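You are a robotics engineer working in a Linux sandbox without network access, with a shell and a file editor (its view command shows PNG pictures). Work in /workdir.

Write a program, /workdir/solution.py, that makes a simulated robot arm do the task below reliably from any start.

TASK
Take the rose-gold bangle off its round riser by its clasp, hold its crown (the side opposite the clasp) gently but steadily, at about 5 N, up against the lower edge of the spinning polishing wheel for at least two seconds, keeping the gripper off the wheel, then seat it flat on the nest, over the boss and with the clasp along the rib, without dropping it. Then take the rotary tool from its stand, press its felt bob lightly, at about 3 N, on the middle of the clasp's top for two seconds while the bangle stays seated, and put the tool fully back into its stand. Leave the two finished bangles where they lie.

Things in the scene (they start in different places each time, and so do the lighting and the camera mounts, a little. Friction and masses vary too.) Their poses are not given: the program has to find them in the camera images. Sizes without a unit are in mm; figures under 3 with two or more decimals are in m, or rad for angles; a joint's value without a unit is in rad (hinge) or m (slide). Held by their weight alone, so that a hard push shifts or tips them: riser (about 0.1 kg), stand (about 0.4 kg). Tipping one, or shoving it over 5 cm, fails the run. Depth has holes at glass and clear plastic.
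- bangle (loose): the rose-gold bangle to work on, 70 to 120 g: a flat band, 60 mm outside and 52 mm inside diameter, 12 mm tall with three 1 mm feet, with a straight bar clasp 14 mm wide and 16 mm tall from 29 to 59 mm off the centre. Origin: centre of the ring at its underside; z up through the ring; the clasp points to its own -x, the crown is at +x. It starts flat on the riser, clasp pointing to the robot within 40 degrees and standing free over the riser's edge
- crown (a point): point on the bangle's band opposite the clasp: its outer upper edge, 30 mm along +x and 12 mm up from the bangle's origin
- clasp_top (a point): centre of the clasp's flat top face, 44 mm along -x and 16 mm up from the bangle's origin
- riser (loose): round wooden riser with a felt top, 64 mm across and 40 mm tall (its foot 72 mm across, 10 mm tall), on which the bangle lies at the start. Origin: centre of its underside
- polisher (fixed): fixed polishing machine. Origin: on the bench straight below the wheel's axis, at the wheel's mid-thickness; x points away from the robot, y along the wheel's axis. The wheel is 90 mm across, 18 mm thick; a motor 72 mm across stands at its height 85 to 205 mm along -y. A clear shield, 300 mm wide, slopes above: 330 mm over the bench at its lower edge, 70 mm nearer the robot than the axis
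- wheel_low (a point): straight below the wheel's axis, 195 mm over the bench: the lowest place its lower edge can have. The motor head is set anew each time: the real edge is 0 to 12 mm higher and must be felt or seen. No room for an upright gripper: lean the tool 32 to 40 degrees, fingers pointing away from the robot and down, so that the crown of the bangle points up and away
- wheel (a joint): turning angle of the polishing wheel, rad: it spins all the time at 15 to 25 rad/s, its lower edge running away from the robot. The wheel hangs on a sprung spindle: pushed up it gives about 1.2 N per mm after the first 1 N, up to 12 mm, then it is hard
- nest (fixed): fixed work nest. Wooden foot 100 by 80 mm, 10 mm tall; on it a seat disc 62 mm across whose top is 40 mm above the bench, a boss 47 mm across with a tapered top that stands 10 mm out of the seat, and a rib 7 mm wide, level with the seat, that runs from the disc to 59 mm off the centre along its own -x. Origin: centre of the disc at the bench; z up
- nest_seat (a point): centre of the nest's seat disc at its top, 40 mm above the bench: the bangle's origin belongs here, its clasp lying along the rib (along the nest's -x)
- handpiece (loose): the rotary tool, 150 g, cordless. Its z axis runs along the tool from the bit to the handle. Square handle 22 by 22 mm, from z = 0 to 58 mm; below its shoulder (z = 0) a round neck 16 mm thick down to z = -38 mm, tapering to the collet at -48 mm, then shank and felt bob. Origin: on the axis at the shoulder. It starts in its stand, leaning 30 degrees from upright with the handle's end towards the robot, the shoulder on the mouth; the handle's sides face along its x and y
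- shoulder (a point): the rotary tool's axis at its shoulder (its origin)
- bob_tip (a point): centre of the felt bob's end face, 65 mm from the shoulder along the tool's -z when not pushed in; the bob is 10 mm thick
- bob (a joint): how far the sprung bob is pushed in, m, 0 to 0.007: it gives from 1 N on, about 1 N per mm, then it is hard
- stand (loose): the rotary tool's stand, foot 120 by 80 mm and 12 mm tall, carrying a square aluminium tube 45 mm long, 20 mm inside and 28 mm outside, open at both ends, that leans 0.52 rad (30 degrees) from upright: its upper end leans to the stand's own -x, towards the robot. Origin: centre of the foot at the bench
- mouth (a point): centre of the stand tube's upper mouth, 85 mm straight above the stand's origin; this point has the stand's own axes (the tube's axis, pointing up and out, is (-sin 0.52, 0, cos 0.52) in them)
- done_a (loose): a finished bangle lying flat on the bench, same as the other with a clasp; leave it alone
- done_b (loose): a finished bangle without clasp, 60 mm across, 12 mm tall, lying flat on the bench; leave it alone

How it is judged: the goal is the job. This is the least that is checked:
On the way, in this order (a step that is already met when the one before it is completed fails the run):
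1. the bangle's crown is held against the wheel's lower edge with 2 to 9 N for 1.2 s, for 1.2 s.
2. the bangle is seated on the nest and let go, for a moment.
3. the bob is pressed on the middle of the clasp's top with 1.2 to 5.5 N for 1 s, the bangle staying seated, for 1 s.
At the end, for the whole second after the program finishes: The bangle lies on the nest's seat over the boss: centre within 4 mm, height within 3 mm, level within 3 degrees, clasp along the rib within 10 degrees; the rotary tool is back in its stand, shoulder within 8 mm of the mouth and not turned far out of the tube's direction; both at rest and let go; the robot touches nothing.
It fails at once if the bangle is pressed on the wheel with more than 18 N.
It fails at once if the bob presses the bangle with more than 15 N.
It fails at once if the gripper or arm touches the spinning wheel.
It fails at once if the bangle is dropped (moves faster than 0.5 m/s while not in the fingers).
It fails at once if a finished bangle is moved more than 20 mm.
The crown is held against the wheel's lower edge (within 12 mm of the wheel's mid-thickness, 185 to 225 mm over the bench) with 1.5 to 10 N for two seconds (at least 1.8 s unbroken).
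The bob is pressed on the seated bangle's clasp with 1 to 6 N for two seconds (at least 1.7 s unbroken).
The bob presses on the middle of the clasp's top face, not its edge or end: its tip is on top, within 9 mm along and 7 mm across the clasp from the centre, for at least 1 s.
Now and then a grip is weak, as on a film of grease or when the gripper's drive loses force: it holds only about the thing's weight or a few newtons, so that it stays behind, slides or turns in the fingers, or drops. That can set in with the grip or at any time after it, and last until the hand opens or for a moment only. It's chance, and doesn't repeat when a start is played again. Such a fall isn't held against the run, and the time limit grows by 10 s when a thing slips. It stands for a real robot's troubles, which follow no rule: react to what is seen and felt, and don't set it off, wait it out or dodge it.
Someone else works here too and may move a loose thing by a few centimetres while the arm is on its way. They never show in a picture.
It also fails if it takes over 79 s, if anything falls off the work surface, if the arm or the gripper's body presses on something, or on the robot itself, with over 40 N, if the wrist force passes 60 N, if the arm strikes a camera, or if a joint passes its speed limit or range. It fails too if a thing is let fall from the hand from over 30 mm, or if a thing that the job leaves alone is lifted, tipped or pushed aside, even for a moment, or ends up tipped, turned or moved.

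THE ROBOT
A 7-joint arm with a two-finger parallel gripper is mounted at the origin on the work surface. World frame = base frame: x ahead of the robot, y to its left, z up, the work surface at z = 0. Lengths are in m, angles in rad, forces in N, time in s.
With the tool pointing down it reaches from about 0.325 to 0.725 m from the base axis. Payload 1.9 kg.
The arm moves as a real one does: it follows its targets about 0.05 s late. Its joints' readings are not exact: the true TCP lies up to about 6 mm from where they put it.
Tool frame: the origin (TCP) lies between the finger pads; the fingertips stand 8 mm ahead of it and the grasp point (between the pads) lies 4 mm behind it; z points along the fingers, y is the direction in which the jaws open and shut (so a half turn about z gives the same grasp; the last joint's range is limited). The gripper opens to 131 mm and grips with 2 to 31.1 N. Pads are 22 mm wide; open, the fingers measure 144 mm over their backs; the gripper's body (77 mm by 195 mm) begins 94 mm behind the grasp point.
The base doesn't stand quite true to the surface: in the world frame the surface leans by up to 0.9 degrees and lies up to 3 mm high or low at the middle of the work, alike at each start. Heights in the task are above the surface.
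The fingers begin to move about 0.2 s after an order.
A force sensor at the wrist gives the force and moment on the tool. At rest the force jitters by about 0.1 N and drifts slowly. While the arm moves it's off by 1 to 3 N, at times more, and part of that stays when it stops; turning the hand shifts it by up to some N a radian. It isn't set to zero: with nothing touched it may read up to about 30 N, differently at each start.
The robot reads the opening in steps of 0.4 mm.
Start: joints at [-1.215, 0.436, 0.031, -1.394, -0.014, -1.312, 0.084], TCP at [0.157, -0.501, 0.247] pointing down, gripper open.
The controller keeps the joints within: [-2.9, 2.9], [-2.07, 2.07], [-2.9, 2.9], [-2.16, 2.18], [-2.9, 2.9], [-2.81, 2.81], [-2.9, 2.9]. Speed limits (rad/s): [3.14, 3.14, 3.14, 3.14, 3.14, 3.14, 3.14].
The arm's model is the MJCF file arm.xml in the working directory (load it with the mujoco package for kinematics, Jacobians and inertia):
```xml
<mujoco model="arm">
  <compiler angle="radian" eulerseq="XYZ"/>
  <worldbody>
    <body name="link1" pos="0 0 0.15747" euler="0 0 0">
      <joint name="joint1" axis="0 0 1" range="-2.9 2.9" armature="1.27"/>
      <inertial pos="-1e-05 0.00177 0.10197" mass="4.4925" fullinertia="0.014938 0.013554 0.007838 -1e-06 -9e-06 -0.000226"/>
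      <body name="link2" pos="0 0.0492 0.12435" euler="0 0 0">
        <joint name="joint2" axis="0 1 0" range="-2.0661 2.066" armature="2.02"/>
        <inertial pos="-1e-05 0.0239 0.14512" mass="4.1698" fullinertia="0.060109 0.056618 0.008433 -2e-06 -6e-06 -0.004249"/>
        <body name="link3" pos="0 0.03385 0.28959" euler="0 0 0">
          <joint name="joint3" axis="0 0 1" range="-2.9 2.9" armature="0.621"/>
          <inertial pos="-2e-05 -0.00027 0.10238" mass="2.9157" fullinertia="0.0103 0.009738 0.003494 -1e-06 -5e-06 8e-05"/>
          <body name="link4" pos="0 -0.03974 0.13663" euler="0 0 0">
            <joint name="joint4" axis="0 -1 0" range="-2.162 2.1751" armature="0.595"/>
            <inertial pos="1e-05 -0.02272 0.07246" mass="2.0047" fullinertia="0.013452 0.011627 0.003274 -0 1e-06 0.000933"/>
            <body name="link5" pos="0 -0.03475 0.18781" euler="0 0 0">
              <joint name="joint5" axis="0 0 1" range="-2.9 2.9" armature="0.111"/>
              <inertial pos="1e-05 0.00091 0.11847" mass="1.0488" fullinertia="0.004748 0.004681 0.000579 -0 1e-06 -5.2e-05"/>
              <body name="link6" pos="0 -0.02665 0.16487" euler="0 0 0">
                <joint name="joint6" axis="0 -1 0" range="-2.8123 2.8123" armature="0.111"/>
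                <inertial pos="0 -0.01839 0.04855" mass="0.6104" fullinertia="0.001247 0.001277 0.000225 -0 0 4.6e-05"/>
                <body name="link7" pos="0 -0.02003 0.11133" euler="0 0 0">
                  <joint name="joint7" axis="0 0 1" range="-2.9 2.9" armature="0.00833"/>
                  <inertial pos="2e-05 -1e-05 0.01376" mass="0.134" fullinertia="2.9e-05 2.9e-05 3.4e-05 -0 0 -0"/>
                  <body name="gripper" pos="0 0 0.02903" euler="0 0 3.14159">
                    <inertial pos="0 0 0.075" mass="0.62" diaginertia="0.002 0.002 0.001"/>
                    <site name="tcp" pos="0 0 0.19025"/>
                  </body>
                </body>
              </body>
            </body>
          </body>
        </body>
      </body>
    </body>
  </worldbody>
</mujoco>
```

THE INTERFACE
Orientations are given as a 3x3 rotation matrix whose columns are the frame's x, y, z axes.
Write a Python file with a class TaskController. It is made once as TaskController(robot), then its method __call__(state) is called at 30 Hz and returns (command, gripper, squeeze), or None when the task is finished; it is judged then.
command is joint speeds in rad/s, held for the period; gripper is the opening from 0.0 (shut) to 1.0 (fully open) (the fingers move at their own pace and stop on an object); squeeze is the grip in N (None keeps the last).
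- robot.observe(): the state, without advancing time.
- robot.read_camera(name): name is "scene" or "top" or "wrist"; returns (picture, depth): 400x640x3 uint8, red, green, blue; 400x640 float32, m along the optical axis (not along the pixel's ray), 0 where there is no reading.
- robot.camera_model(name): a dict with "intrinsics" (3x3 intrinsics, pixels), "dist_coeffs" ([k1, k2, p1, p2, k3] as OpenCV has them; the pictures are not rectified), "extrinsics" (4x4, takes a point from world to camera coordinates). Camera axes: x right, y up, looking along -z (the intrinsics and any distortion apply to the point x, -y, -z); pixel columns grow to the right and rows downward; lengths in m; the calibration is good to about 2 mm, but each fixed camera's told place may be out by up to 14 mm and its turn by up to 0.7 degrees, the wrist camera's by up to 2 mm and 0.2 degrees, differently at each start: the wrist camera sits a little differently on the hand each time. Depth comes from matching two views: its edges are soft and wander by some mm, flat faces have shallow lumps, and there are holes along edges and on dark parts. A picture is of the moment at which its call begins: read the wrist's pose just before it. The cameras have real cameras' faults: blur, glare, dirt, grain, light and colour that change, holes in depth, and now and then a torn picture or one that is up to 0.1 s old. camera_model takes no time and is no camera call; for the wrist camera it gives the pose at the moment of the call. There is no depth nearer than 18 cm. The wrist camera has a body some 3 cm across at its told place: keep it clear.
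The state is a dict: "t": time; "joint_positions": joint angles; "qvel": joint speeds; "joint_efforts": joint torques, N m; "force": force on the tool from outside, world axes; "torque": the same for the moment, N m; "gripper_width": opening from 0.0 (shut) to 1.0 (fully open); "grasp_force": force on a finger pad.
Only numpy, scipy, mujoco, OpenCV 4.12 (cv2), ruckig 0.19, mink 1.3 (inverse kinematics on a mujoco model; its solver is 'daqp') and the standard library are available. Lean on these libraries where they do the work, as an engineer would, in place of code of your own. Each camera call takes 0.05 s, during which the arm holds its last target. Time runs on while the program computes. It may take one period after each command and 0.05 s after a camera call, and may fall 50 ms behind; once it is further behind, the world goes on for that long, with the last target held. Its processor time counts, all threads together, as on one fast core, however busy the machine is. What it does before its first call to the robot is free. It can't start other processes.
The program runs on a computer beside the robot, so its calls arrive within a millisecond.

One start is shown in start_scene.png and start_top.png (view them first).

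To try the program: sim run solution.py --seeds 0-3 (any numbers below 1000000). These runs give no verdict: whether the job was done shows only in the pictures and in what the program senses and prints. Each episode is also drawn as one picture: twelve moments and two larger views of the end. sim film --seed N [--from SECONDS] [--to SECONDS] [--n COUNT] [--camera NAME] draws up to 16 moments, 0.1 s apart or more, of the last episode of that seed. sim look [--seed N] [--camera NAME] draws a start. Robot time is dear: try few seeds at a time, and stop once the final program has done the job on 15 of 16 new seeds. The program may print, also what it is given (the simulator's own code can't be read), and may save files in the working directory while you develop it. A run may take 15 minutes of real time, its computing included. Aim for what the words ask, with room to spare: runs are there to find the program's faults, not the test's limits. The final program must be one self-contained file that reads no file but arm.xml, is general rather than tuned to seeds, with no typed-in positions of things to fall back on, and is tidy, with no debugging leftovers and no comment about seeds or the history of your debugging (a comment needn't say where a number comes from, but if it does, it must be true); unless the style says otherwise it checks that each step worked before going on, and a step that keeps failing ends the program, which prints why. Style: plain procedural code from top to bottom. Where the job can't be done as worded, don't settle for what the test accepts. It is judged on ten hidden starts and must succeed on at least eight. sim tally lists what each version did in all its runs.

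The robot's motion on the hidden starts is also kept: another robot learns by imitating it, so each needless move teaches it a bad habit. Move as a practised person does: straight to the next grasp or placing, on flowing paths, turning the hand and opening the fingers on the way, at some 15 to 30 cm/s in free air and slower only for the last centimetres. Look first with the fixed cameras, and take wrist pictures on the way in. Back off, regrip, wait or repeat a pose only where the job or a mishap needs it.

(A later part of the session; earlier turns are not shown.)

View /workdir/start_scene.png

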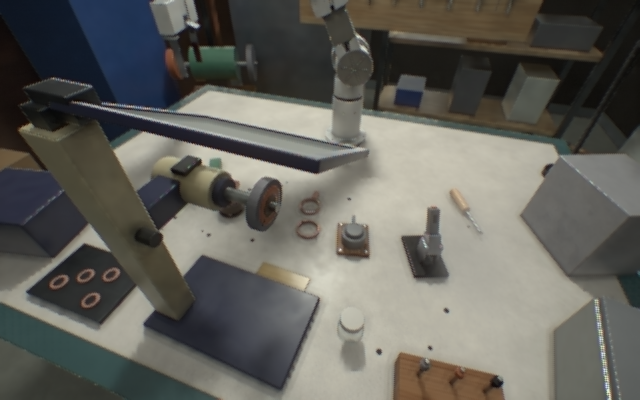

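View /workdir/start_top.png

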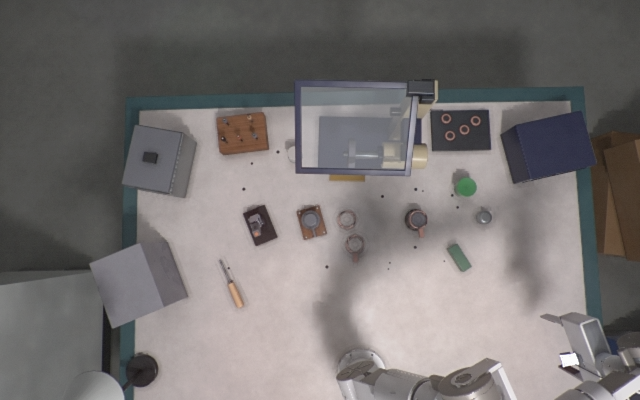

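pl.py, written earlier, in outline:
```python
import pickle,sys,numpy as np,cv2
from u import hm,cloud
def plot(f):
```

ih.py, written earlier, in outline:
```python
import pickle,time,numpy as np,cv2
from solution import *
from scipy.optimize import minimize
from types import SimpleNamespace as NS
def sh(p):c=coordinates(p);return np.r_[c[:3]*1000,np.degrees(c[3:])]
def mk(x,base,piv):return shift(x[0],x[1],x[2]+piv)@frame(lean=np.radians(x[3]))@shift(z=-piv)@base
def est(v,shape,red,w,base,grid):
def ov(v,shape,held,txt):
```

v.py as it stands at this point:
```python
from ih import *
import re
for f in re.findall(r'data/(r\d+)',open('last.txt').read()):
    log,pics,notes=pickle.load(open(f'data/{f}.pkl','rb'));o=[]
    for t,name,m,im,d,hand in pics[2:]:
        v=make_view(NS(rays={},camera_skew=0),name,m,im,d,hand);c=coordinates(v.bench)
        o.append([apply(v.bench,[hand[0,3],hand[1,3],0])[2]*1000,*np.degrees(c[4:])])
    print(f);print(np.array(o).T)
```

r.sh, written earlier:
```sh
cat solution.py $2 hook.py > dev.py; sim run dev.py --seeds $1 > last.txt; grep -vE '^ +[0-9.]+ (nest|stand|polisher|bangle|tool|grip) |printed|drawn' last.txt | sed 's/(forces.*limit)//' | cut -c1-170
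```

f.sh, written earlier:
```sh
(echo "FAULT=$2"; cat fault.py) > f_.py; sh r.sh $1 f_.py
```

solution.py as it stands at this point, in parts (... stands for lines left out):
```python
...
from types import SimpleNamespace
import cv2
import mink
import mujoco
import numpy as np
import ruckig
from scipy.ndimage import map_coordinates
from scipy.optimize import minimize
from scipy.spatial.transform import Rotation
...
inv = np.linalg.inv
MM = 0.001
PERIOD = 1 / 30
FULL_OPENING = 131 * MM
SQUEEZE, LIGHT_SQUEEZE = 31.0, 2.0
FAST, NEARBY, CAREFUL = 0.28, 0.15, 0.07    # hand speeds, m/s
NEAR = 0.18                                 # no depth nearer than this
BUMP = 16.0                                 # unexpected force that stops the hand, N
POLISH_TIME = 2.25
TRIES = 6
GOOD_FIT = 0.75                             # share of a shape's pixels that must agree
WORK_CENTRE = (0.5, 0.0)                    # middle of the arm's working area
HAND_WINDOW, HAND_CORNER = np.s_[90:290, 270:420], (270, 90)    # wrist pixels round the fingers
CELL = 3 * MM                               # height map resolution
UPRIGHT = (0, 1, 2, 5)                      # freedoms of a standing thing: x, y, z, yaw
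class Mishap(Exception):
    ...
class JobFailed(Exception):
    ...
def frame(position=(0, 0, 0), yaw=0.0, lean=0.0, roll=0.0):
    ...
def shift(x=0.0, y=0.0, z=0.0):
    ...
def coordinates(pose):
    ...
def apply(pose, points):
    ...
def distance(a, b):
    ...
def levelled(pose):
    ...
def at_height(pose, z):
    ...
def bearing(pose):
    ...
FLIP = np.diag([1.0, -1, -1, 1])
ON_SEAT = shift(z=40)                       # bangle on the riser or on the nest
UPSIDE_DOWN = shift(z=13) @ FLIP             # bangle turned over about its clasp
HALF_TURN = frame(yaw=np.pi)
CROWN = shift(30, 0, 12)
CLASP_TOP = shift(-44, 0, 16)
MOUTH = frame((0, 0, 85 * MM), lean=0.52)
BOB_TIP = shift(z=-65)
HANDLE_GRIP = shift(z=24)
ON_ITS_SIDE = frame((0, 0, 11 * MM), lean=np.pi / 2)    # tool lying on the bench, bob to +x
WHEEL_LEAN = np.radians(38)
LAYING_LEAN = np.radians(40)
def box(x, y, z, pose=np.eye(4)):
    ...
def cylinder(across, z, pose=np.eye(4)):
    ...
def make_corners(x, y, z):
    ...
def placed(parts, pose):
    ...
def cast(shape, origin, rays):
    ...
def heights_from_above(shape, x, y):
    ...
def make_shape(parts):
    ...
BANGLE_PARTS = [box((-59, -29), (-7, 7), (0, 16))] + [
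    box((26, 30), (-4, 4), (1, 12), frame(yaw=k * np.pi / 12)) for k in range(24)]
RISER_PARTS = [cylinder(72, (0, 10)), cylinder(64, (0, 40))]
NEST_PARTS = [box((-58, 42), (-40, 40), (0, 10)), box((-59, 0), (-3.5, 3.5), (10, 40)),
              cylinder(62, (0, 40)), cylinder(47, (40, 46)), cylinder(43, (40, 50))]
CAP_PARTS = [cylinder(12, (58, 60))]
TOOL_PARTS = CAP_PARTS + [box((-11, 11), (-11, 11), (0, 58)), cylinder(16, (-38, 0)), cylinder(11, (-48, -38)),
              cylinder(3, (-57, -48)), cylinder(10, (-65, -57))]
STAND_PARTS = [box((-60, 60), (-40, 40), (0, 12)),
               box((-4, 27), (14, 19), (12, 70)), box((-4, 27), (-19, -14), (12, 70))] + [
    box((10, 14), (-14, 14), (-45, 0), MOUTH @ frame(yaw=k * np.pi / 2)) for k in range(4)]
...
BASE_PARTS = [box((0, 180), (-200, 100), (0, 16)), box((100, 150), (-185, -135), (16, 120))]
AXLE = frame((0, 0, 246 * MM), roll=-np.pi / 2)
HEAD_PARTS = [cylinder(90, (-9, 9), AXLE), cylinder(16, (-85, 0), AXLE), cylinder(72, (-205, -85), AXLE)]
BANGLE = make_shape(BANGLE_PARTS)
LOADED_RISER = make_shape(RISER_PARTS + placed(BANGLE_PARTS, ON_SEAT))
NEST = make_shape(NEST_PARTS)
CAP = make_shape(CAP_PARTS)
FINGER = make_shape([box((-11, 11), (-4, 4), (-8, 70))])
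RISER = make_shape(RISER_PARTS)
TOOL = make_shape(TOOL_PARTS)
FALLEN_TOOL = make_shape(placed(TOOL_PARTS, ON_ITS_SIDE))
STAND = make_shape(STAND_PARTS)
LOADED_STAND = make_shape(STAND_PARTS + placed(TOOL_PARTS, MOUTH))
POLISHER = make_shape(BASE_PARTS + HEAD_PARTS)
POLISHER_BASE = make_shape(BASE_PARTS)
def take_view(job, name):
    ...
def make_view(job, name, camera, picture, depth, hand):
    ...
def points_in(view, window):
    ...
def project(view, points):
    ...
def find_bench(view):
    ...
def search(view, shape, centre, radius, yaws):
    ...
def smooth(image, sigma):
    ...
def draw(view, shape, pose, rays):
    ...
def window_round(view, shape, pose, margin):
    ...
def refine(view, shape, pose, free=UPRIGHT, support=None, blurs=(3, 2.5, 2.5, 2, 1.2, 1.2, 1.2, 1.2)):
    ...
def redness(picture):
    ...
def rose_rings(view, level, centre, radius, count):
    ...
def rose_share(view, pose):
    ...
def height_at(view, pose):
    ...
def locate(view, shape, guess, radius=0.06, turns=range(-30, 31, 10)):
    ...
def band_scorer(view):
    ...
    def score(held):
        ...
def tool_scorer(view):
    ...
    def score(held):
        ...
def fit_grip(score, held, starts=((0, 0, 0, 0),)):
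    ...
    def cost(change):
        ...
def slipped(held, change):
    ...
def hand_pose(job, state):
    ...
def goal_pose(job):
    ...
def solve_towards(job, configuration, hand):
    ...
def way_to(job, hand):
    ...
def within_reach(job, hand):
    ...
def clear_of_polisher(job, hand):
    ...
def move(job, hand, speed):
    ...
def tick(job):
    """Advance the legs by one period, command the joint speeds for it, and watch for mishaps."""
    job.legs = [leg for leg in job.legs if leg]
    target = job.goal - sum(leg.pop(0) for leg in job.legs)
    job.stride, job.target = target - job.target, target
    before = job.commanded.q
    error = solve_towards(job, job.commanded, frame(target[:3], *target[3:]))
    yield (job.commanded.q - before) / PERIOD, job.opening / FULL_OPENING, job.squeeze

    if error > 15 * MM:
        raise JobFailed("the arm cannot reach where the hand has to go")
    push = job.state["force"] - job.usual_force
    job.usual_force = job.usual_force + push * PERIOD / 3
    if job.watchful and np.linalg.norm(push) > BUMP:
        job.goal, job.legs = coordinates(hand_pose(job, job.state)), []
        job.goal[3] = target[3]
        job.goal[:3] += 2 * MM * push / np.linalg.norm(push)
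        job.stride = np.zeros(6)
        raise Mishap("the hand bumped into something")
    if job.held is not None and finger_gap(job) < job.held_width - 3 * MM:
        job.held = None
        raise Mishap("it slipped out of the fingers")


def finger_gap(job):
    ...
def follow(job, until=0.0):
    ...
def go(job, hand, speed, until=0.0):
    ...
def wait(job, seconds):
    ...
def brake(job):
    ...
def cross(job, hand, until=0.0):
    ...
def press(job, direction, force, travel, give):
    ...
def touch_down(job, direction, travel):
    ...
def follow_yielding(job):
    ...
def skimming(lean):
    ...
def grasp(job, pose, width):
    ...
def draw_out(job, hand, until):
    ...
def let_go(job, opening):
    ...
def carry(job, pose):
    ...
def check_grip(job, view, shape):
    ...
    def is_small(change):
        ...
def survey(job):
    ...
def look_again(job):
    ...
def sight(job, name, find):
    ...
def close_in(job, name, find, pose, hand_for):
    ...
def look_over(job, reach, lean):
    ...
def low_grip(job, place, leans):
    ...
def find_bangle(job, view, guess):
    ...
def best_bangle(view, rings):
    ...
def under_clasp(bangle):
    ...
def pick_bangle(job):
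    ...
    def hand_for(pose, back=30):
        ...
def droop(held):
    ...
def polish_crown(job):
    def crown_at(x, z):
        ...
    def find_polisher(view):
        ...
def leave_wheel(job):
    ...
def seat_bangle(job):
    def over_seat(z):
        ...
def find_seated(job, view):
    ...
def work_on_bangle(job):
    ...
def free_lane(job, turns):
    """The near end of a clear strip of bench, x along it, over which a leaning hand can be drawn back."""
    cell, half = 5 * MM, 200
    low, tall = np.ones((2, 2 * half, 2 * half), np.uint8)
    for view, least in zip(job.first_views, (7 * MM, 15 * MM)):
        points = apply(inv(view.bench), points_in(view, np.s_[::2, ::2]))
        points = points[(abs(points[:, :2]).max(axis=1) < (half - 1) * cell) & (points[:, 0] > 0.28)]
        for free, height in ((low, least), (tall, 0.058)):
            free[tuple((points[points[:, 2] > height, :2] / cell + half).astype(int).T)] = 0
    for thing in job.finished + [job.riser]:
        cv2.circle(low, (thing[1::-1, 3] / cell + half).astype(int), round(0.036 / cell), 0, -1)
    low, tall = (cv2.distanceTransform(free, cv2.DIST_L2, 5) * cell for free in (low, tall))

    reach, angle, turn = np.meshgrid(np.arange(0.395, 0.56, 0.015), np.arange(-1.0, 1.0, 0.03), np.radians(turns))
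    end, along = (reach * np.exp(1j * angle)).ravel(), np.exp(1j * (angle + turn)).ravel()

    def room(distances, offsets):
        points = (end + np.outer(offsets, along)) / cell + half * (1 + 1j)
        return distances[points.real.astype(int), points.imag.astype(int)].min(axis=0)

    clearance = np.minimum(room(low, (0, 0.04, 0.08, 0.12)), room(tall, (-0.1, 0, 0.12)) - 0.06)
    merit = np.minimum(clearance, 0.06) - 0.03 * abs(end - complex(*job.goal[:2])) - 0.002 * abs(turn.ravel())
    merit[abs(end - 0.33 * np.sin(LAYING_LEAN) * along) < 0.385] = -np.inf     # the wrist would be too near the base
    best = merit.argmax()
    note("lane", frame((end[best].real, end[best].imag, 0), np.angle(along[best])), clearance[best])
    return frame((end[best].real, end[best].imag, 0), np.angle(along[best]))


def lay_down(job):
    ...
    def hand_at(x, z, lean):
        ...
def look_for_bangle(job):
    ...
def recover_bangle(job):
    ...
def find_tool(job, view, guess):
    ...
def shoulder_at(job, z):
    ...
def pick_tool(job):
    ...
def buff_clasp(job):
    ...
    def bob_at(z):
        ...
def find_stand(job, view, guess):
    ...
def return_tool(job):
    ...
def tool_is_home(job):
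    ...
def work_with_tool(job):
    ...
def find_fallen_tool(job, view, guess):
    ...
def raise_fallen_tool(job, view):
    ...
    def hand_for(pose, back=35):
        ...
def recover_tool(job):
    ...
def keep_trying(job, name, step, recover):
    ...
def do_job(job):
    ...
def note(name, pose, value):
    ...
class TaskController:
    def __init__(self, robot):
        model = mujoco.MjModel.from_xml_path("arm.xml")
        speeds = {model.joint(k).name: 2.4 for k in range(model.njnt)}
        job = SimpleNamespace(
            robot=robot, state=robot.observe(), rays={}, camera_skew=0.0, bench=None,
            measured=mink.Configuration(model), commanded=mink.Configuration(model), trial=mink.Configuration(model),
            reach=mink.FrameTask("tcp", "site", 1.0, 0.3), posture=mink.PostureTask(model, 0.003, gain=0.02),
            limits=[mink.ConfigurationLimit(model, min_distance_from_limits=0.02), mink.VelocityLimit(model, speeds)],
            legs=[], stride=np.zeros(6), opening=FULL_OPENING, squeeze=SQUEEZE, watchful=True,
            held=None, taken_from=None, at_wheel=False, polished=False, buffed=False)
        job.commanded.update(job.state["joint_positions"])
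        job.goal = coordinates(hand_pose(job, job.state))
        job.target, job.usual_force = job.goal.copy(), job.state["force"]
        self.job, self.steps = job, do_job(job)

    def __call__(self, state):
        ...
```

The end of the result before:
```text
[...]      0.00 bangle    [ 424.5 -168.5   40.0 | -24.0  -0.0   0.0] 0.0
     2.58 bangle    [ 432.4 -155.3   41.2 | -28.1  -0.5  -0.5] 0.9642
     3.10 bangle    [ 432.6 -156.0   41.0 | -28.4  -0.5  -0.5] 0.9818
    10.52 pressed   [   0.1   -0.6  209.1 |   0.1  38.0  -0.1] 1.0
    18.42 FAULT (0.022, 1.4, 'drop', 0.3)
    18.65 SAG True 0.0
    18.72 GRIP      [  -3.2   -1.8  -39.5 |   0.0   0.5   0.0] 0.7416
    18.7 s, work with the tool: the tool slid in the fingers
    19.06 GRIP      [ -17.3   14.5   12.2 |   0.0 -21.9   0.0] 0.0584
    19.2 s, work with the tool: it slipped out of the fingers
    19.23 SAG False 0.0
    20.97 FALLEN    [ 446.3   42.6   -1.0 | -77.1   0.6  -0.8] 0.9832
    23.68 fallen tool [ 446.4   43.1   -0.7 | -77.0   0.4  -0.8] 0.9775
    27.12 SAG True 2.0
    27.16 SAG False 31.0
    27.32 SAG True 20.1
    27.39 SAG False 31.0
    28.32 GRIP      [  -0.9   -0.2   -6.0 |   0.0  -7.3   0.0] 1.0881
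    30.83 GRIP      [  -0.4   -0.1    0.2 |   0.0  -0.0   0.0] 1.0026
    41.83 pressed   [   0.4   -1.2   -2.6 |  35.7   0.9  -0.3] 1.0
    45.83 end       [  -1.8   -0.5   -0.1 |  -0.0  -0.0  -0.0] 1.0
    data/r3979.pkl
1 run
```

```bash
cd /workdir; python - <<'E'
s=open('solution.py').read()
def rep(a,b,n=1):
    global s
    assert s.count(a)==n,(s.count(a),a)
    s=s.replace(a,b)
rep("points[(abs(points[:, :2]).max(axis=1) < (half - 1) * cell) & (points[:, 0] > 0.28)]","points[abs(points[:, :2]).max(axis=1) < (half - 1) * cell]")
rep("np.arange(-1.0, 1.0, 0.03)","np.arange(-1.0, 0.6, 0.03)")
rep(", 0.125, ",", 0.15, ",2)
rep('''    job.legs = [leg for leg in job.legs if leg]
    target = job.goal - sum(leg.pop(0) for leg in job.legs)
''','''    job.legs = [leg for leg in job.legs if leg]
    target = job.target if job.lagging else job.goal - sum(leg.pop(0) for leg in job.legs)
''')
rep('''    if error > 15 * MM:
        raise''','''    job.lagging = job.lagging + PERIOD if error > 4 * MM else 0.0
    if job.lagging > 1.0:
        raise''')
rep("legs=[], stride","legs=[], lagging=0.0, stride")
open('solution.py','w').write(s)
E
sed -i 's/(nest|stand/(bangle|nest|stand/' r.sh
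sh f.sh 17 "(.014,4.5,'drop',.3)"; sh f.sh 18 "(.014,7.0,'weak',99)"; sh f.sh 19 "(.014,7.0,'drop',.3)"; sh f.sh 20 "(.022,1.2,'drop',.05)"; sh f.sh 21 "(.022,3.8,'drop',.3)";  sh f.sh 22 "(.022,6.3,'drop',.3)"
```

```text
seed 17: ran (12.99 s, 0.71 s of it while the program computed)
  peaks : {'wrist_N': 7.07, 'joint_speed': 0.35}
    8.55 FAULT (0.014, 4.5, 'drop', 0.3)
    8.78 SAG True 1.9
    9.1 s, work on the bangle: it slipped out of the fingers
    9.12 SAG False 0.0
    11.45 FALLEN    [ 664.0   78.1   17.5 |  61.7   2.7 -179.7] 0.8428
    Stopped: a fallen thing lies where the hand cannot take it
    data/r9096.pkl
1 run
seed 18: ran (46.2 s, 0.6 s of it while the program computed)
  peaks : {'wrist_N': 6.21, 'joint_speed': 0.58}
    4.2 s, work on the bangle: the grip lost its force
    4.22 SAG True 9.8
    4.48 SAG False 2.3
    11.15 FAULT (0.014, 7.0, 'weak', 99)
    11.18 SAG True 2.0
    11.7 s, work on the bangle: the contact force would not stay at 5 N
    12.02 lane      [ 365.6  244.8    0.0 | 123.8  -0.0   0.0] 0.039
    14.97 GRIP      [  -2.0   -0.1    0.6 |   0.0 -13.3   0.0] 0.915
    15.98 GRIP      [  -0.0   -0.0    0.0 |   0.0  -0.1   0.0] 0.8864
    17.90 SAG False 2.0
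    28.70 pressed   [   0.2   -0.6  214.0 |   0.1  38.0  -0.1] 1.0
    40.77 pressed   [   0.4   -1.2   -2.2 |  14.2   0.9  -0.1] 1.0
    44.80 end       [  -2.1   -0.3    0.1 |  -0.0  -0.0  -0.0] 1.0
    data/r3870.pkl
1 run
seed 19: ran (27.27 s, 0.68 s of it while the program computed)
  peaks : {'wrist_N': 17.64, 'joint_speed': 0.42}
    10.50 pressed   [   0.1   -0.5  204.8 |   0.1  38.0  -0.2] 1.0
    11.30 FAULT (0.014, 7.0, 'drop', 0.3)
    11.53 SAG True 0.0
    11.9 s, work on the bangle: it slipped out of the fingers
    11.87 SAG False 0.0
    14.23 FALLEN    [ 540.0   78.8   14.6 |  11.7  -2.5 179.8] 0.8963
    16.5 s, work on the bangle: the hand bumped into something
    18.8 s, work on the bangle: the hand bumped into something
    21.2 s, work on the bangle: the hand bumped into something
    23.5 s, work on the bangle: the hand bumped into something
    25.8 s, work on the bangle: the hand bumped into something
    Stopped: work on the bangle failed 6 times, last because the hand bumped into something
    data/r2940.pkl
1 run
seed 20: ran (36.51 s, 0.92 s of it while the program computed)
  peaks : {'wrist_N': 7.25, 'joint_speed': 0.38}
    10.22 pressed   [  -0.1   -0.6  206.4 |   0.1  38.0  -0.1] 1.0
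    17.92 FAULT (0.022, 1.2, 'drop', 0.05)
    18.15 SAG True 0.0
    18.22 SAG False 31.0
    18.55 GRIP      [  -9.6    0.7  -29.9 |   0.0   0.6   0.0] 0.6746
    18.6 s, work with the tool: the tool slid in the fingers
    18.93 GRIP      [  -0.3   -0.1   -0.2 |   0.0  -0.1   0.0] 0.7153
    20.12 GRIP      [   0.0   -0.0   -0.1 |   0.0   0.0   0.0] 0.7
    20.68 RETAKE    [ 473.8  330.8   -4.1 |  28.2  -1.0  -0.2] 0.0
    31.02 pressed   [   0.2   -1.2   -2.0 |  17.7   0.9  -0.2] 1.0
    35.09 end       [  -1.5   -0.2    0.2 |  -0.0  -0.0  -0.0] 1.0
    data/r7732.pkl
1 run
seed 21: ran (30.04 s, 0.49 s of it while the program computed)
  peaks : {'wrist_N': 7.42, 'joint_speed': 0.53}
    10.76 pressed   [   0.2   -0.6  209.3 |   0.1  38.0  -0.1] 1.0
    21.19 FAULT (0.022, 3.8, 'drop', 0.3)
    21.43 SAG True 0.0
    21.76 SAG False 31.2
    24.43 pressed   [   0.7   -1.0   -4.8 |  38.3   0.9  -0.1] 1.0
    28.69 end       [  -1.4   -0.3    0.2 |  -0.0  -0.0   0.0] 1.0
    data/r4464.pkl
1 run
seed 22: ran (37.76 s, 1.31 s of it while the program computed)
  peaks : {'wrist_N': 7.18, 'joint_speed': 0.4}
    10.38 pressed   [  -0.1   -0.6  206.6 |   0.1  38.0  -0.1] 1.0
    22.78 pressed   [   0.6   -1.1   -2.4 |  29.1   0.8  -0.1] 1.0
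    23.38 FAULT (0.022, 6.3, 'drop', 0.3)
    23.62 SAG True 0.0
    23.78 GRIP      [  -7.2    5.1  -26.2 |   0.0 -19.6   0.0] -0.2904
    24.0 s, work with the tool: it slipped out of the fingers
    24.00 SAG False 0.0
    25.97 FALLEN    [ 372.2  282.4   -2.7 |  14.0  -0.1  -0.2] 0.9709
    27.52 fallen tool [ 372.0  281.1   -2.9 |  13.8  -0.4  -0.3] 0.9718
    30.98 SAG True 2.0
    31.01 SAG False 31.0
    32.17 GRIP      [   0.3   -0.6   -3.2 |   0.0   0.9   0.0] 1.1329
    33.12 GRIP      [   0.3    0.1   -1.1 |   0.0  -0.2   0.0] 1.0967
    36.41 end       [  -2.2    0.1   -0.7 |   0.0  -0.0   0.0] 1.0
    data/r2994.pkl
1 run
```

```bash
cd /workdir; python - <<'E'
from pl import *
o=[]
for f,ts in (('r9096',(11,12)),('r2940',(14,14.5)),('r2940',(15,16.4)),('r7732',(20.5,21.2))):
    log,pics,n=pickle.load(open(f'data/{f}.pkl','rb'))
    p=[p for p in pics if ts[0]<p[0]<ts[1]][0 if f=='r7732' else -1]
    o.append(np.vstack([cv2.resize(x[40:300,200:460],None,fx=1.8,fy=1.8) for x in ((255*(p[3][...,::-1]/255.)**.6).astype(np.uint8),hm(cloud(p[2],p[4]),p[4],-.005,.04))]))
    if f!='r9096':print(*[x for x in n if 14<float(x[:5])<21.5],sep='\n')
cv2.imwrite('pics/c.png',np.hstack(o))
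E
sim tally | tail -14
```

View /workdir/pics/c.png

```text
14.23 FALLEN    [ 540.0   78.8   14.6 |  11.7  -2.5 179.8] 0.8963
15.30 bangle    [ 539.1   80.1   14.2 |  12.4  -4.0 179.9] 0.942
15.82 bangle    [ 539.1   79.8   14.7 |  12.0  -3.7 179.9] 0.9237
17.67 bangle    [ 538.4   78.0   14.8 |  12.2  -2.3 179.9] 0.9341
18.18 bangle    [ 538.4   77.8   14.9 |  12.6  -2.1 179.9] 0.9092
19.97 bangle    [ 537.9   75.9   14.8 |  12.8  -2.6 179.9] 0.9217
20.48 bangle    [ 538.4   76.0   14.3 |  13.1  -4.6 179.9] 0.919
14.23 FALLEN    [ 540.0   78.8   14.6 |  11.7  -2.5 179.8] 0.8963
15.30 bangle    [ 539.1   80.1   14.2 |  12.4  -4.0 179.9] 0.942
15.82 bangle    [ 539.1   79.8   14.7 |  12.0  -3.7 179.9] 0.9237
17.67 bangle    [ 538.4   78.0   14.8 |  12.2  -2.3 179.9] 0.9341
18.18 bangle    [ 538.4   77.8   14.9 |  12.6  -2.1 179.9] 0.9092
19.97 bangle    [ 537.9   75.9   14.8 |  12.8  -2.6 179.9] 0.9217
20.48 bangle    [ 538.4   76.0   14.3 |  13.1  -4.6 179.9] 0.919
15.13 tool      [ 475.4  332.1   80.7 |  29.1  28.8  -0.2] 0.9341
15.62 tool      [ 475.7  331.7   80.4 |  28.2  28.8  -0.2] 0.9454
17.10 grip      [   0.1   -0.2    0.1 |   0.0   1.5   0.0] 0.9682
18.55 grip      [   0.1    4.1   -2.3 |   0.0  -6.5   0.0] -0.004
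18.55 GRIP      [  -9.6    0.7  -29.9 |   0.0   0.6   0.0] 0.6746
18.93 grip      [  -0.3   -0.1   -0.1 |   0.0  -0.1   0.0] 0.7148
18.93 GRIP      [  -0.3   -0.1   -0.2 |   0.0  -0.1   0.0] 0.7153
20.12 stand     [ 474.5  331.4   -4.0 |  28.9  -1.0  -0.2] 0.8386
20.12 grip      [   0.0    0.0    0.0 |   0.0  -0.0   0.0] 0.6986
20.12 GRIP      [   0.0   -0.0   -0.1 |   0.0   0.0   0.0] 0.7
20.68 stand     [ 473.8  330.8   -4.1 |  28.2  -1.0  -0.2] 0.7289
20.68 RETAKE    [ 473.8  330.8   -4.1 |  28.2  -1.0  -0.2] 0.0
21.06 stand     [ 474.0  330.7   -3.8 |  29.5  -1.0  -0.2] 0.8706
versions 1-8: 28 runs
version 9, dev.py: 1 runs, on seeds 14; peak wrist force 30 N, highest fall 0 mm, largest shift of a thing to be left alone 0 mm
version 10, dev.py: 1 runs, on seeds 15; peak wrist force 8 N, highest fall 78 mm, largest shift of a thing to be left alone 0 mm
version 11, dev.py: 1 runs, on seeds 16; peak wrist force 7 N, highest fall 36 mm, largest shift of a thing to be left alone 0 mm
version 12, dev.py: 1 runs, on seeds 13; peak wrist force 7 N, highest fall 1 mm, largest shift of a thing to be left alone 0 mm
version 13, dev.py: 1 runs, on seeds 14; peak wrist force 7 N, highest fall 0 mm, largest shift of a thing to be left alone 0 mm
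version 14, dev.py: 1 runs, on seeds 16; peak wrist force 7 N, highest fall 44 mm, largest shift of a thing to be left alone 2 mm
version 15, dev.py: 1 runs, on seeds 17; peak wrist force 7 N, highest fall 98 mm, largest shift of a thing to be left alone 0 mm
version 16, dev.py: 1 runs, on seeds 18; peak wrist force 6 N, highest fall 0 mm, largest shift of a thing to be left alone 0 mm
version 17, dev.py: 1 runs, on seeds 19; peak wrist force 18 N, highest fall 64 mm, largest shift of a thing to be left alone 17 mm
version 18, dev.py: 1 runs, on seeds 20; peak wrist force 7 N, highest fall 9 mm, largest shift of a thing to be left alone 0 mm
version 19, dev.py: 1 runs, on seeds 21; peak wrist force 7 N, highest fall 0 mm, largest shift of a thing to be left alone 0 mm
version 20, dev.py: 1 runs, on seeds 22; peak wrist force 7 N, highest fall 73 mm, largest shift of a thing to be left alone 0 mm
The program as it stands hasn't run.
```

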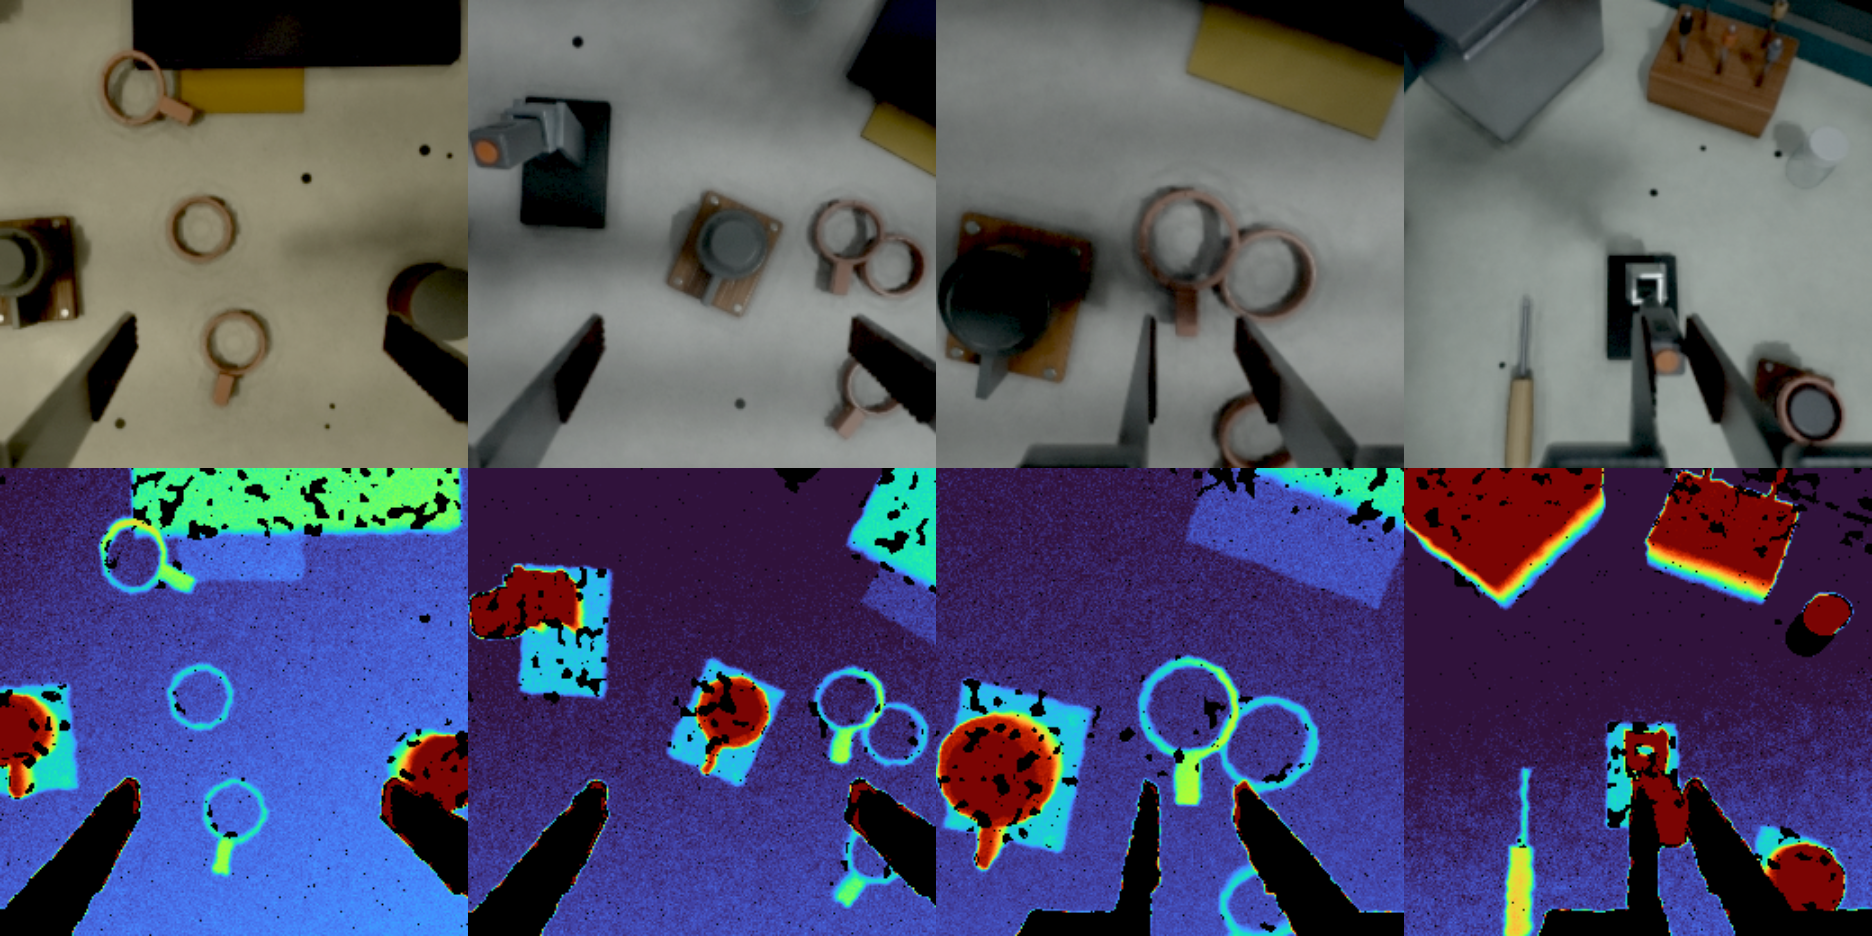

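```bash
cd /workdir; cat > v.py <<'E'
from ih import *
o=[]
for f in ('r3870','r1744','r4483'):
    log,pics,n=pickle.load(open(f'data/{f}.pkl','rb'));r=[]
    for filt in (0,1):
        im=np.zeros((200,240,3),np.uint8)
        for k,least in ((0,.007),(1,.015)):
            t,name,m,p,d,hand=pics[k];v=make_view(NS(rays={},camera_skew=0),name,m,p,d,hand)
            if filt: v.depth=np.where(cv2.morphologyEx(np.where(v.depth>0,v.depth,cv2.dilate(v.depth,np.ones((3,3)))),cv2.MORPH_GRADIENT,np.ones((3,3)))<.02,v.depth,0)
            P=apply(inv(v.bench),points_in(v,np.s_[::2,::2]));P=P[(P[:,0]>0)&(P[:,0]<.99)&(abs(P[:,1])<.59)]
            for h,val in((least,110),(.058,255)):
                q=P[P[:,2]>h];im[199-(q[:,0]/.005).astype(int),(120-q[:,1]/.005).astype(int),k+1]=val
        r.append(cv2.resize(im,None,fx=2.6,fy=2.6,interpolation=0))
    o.append(np.vstack(r))
cv2.imwrite('pics/a.png',np.hstack(o))
E
python v.py
```

View /workdir/pics/a.png

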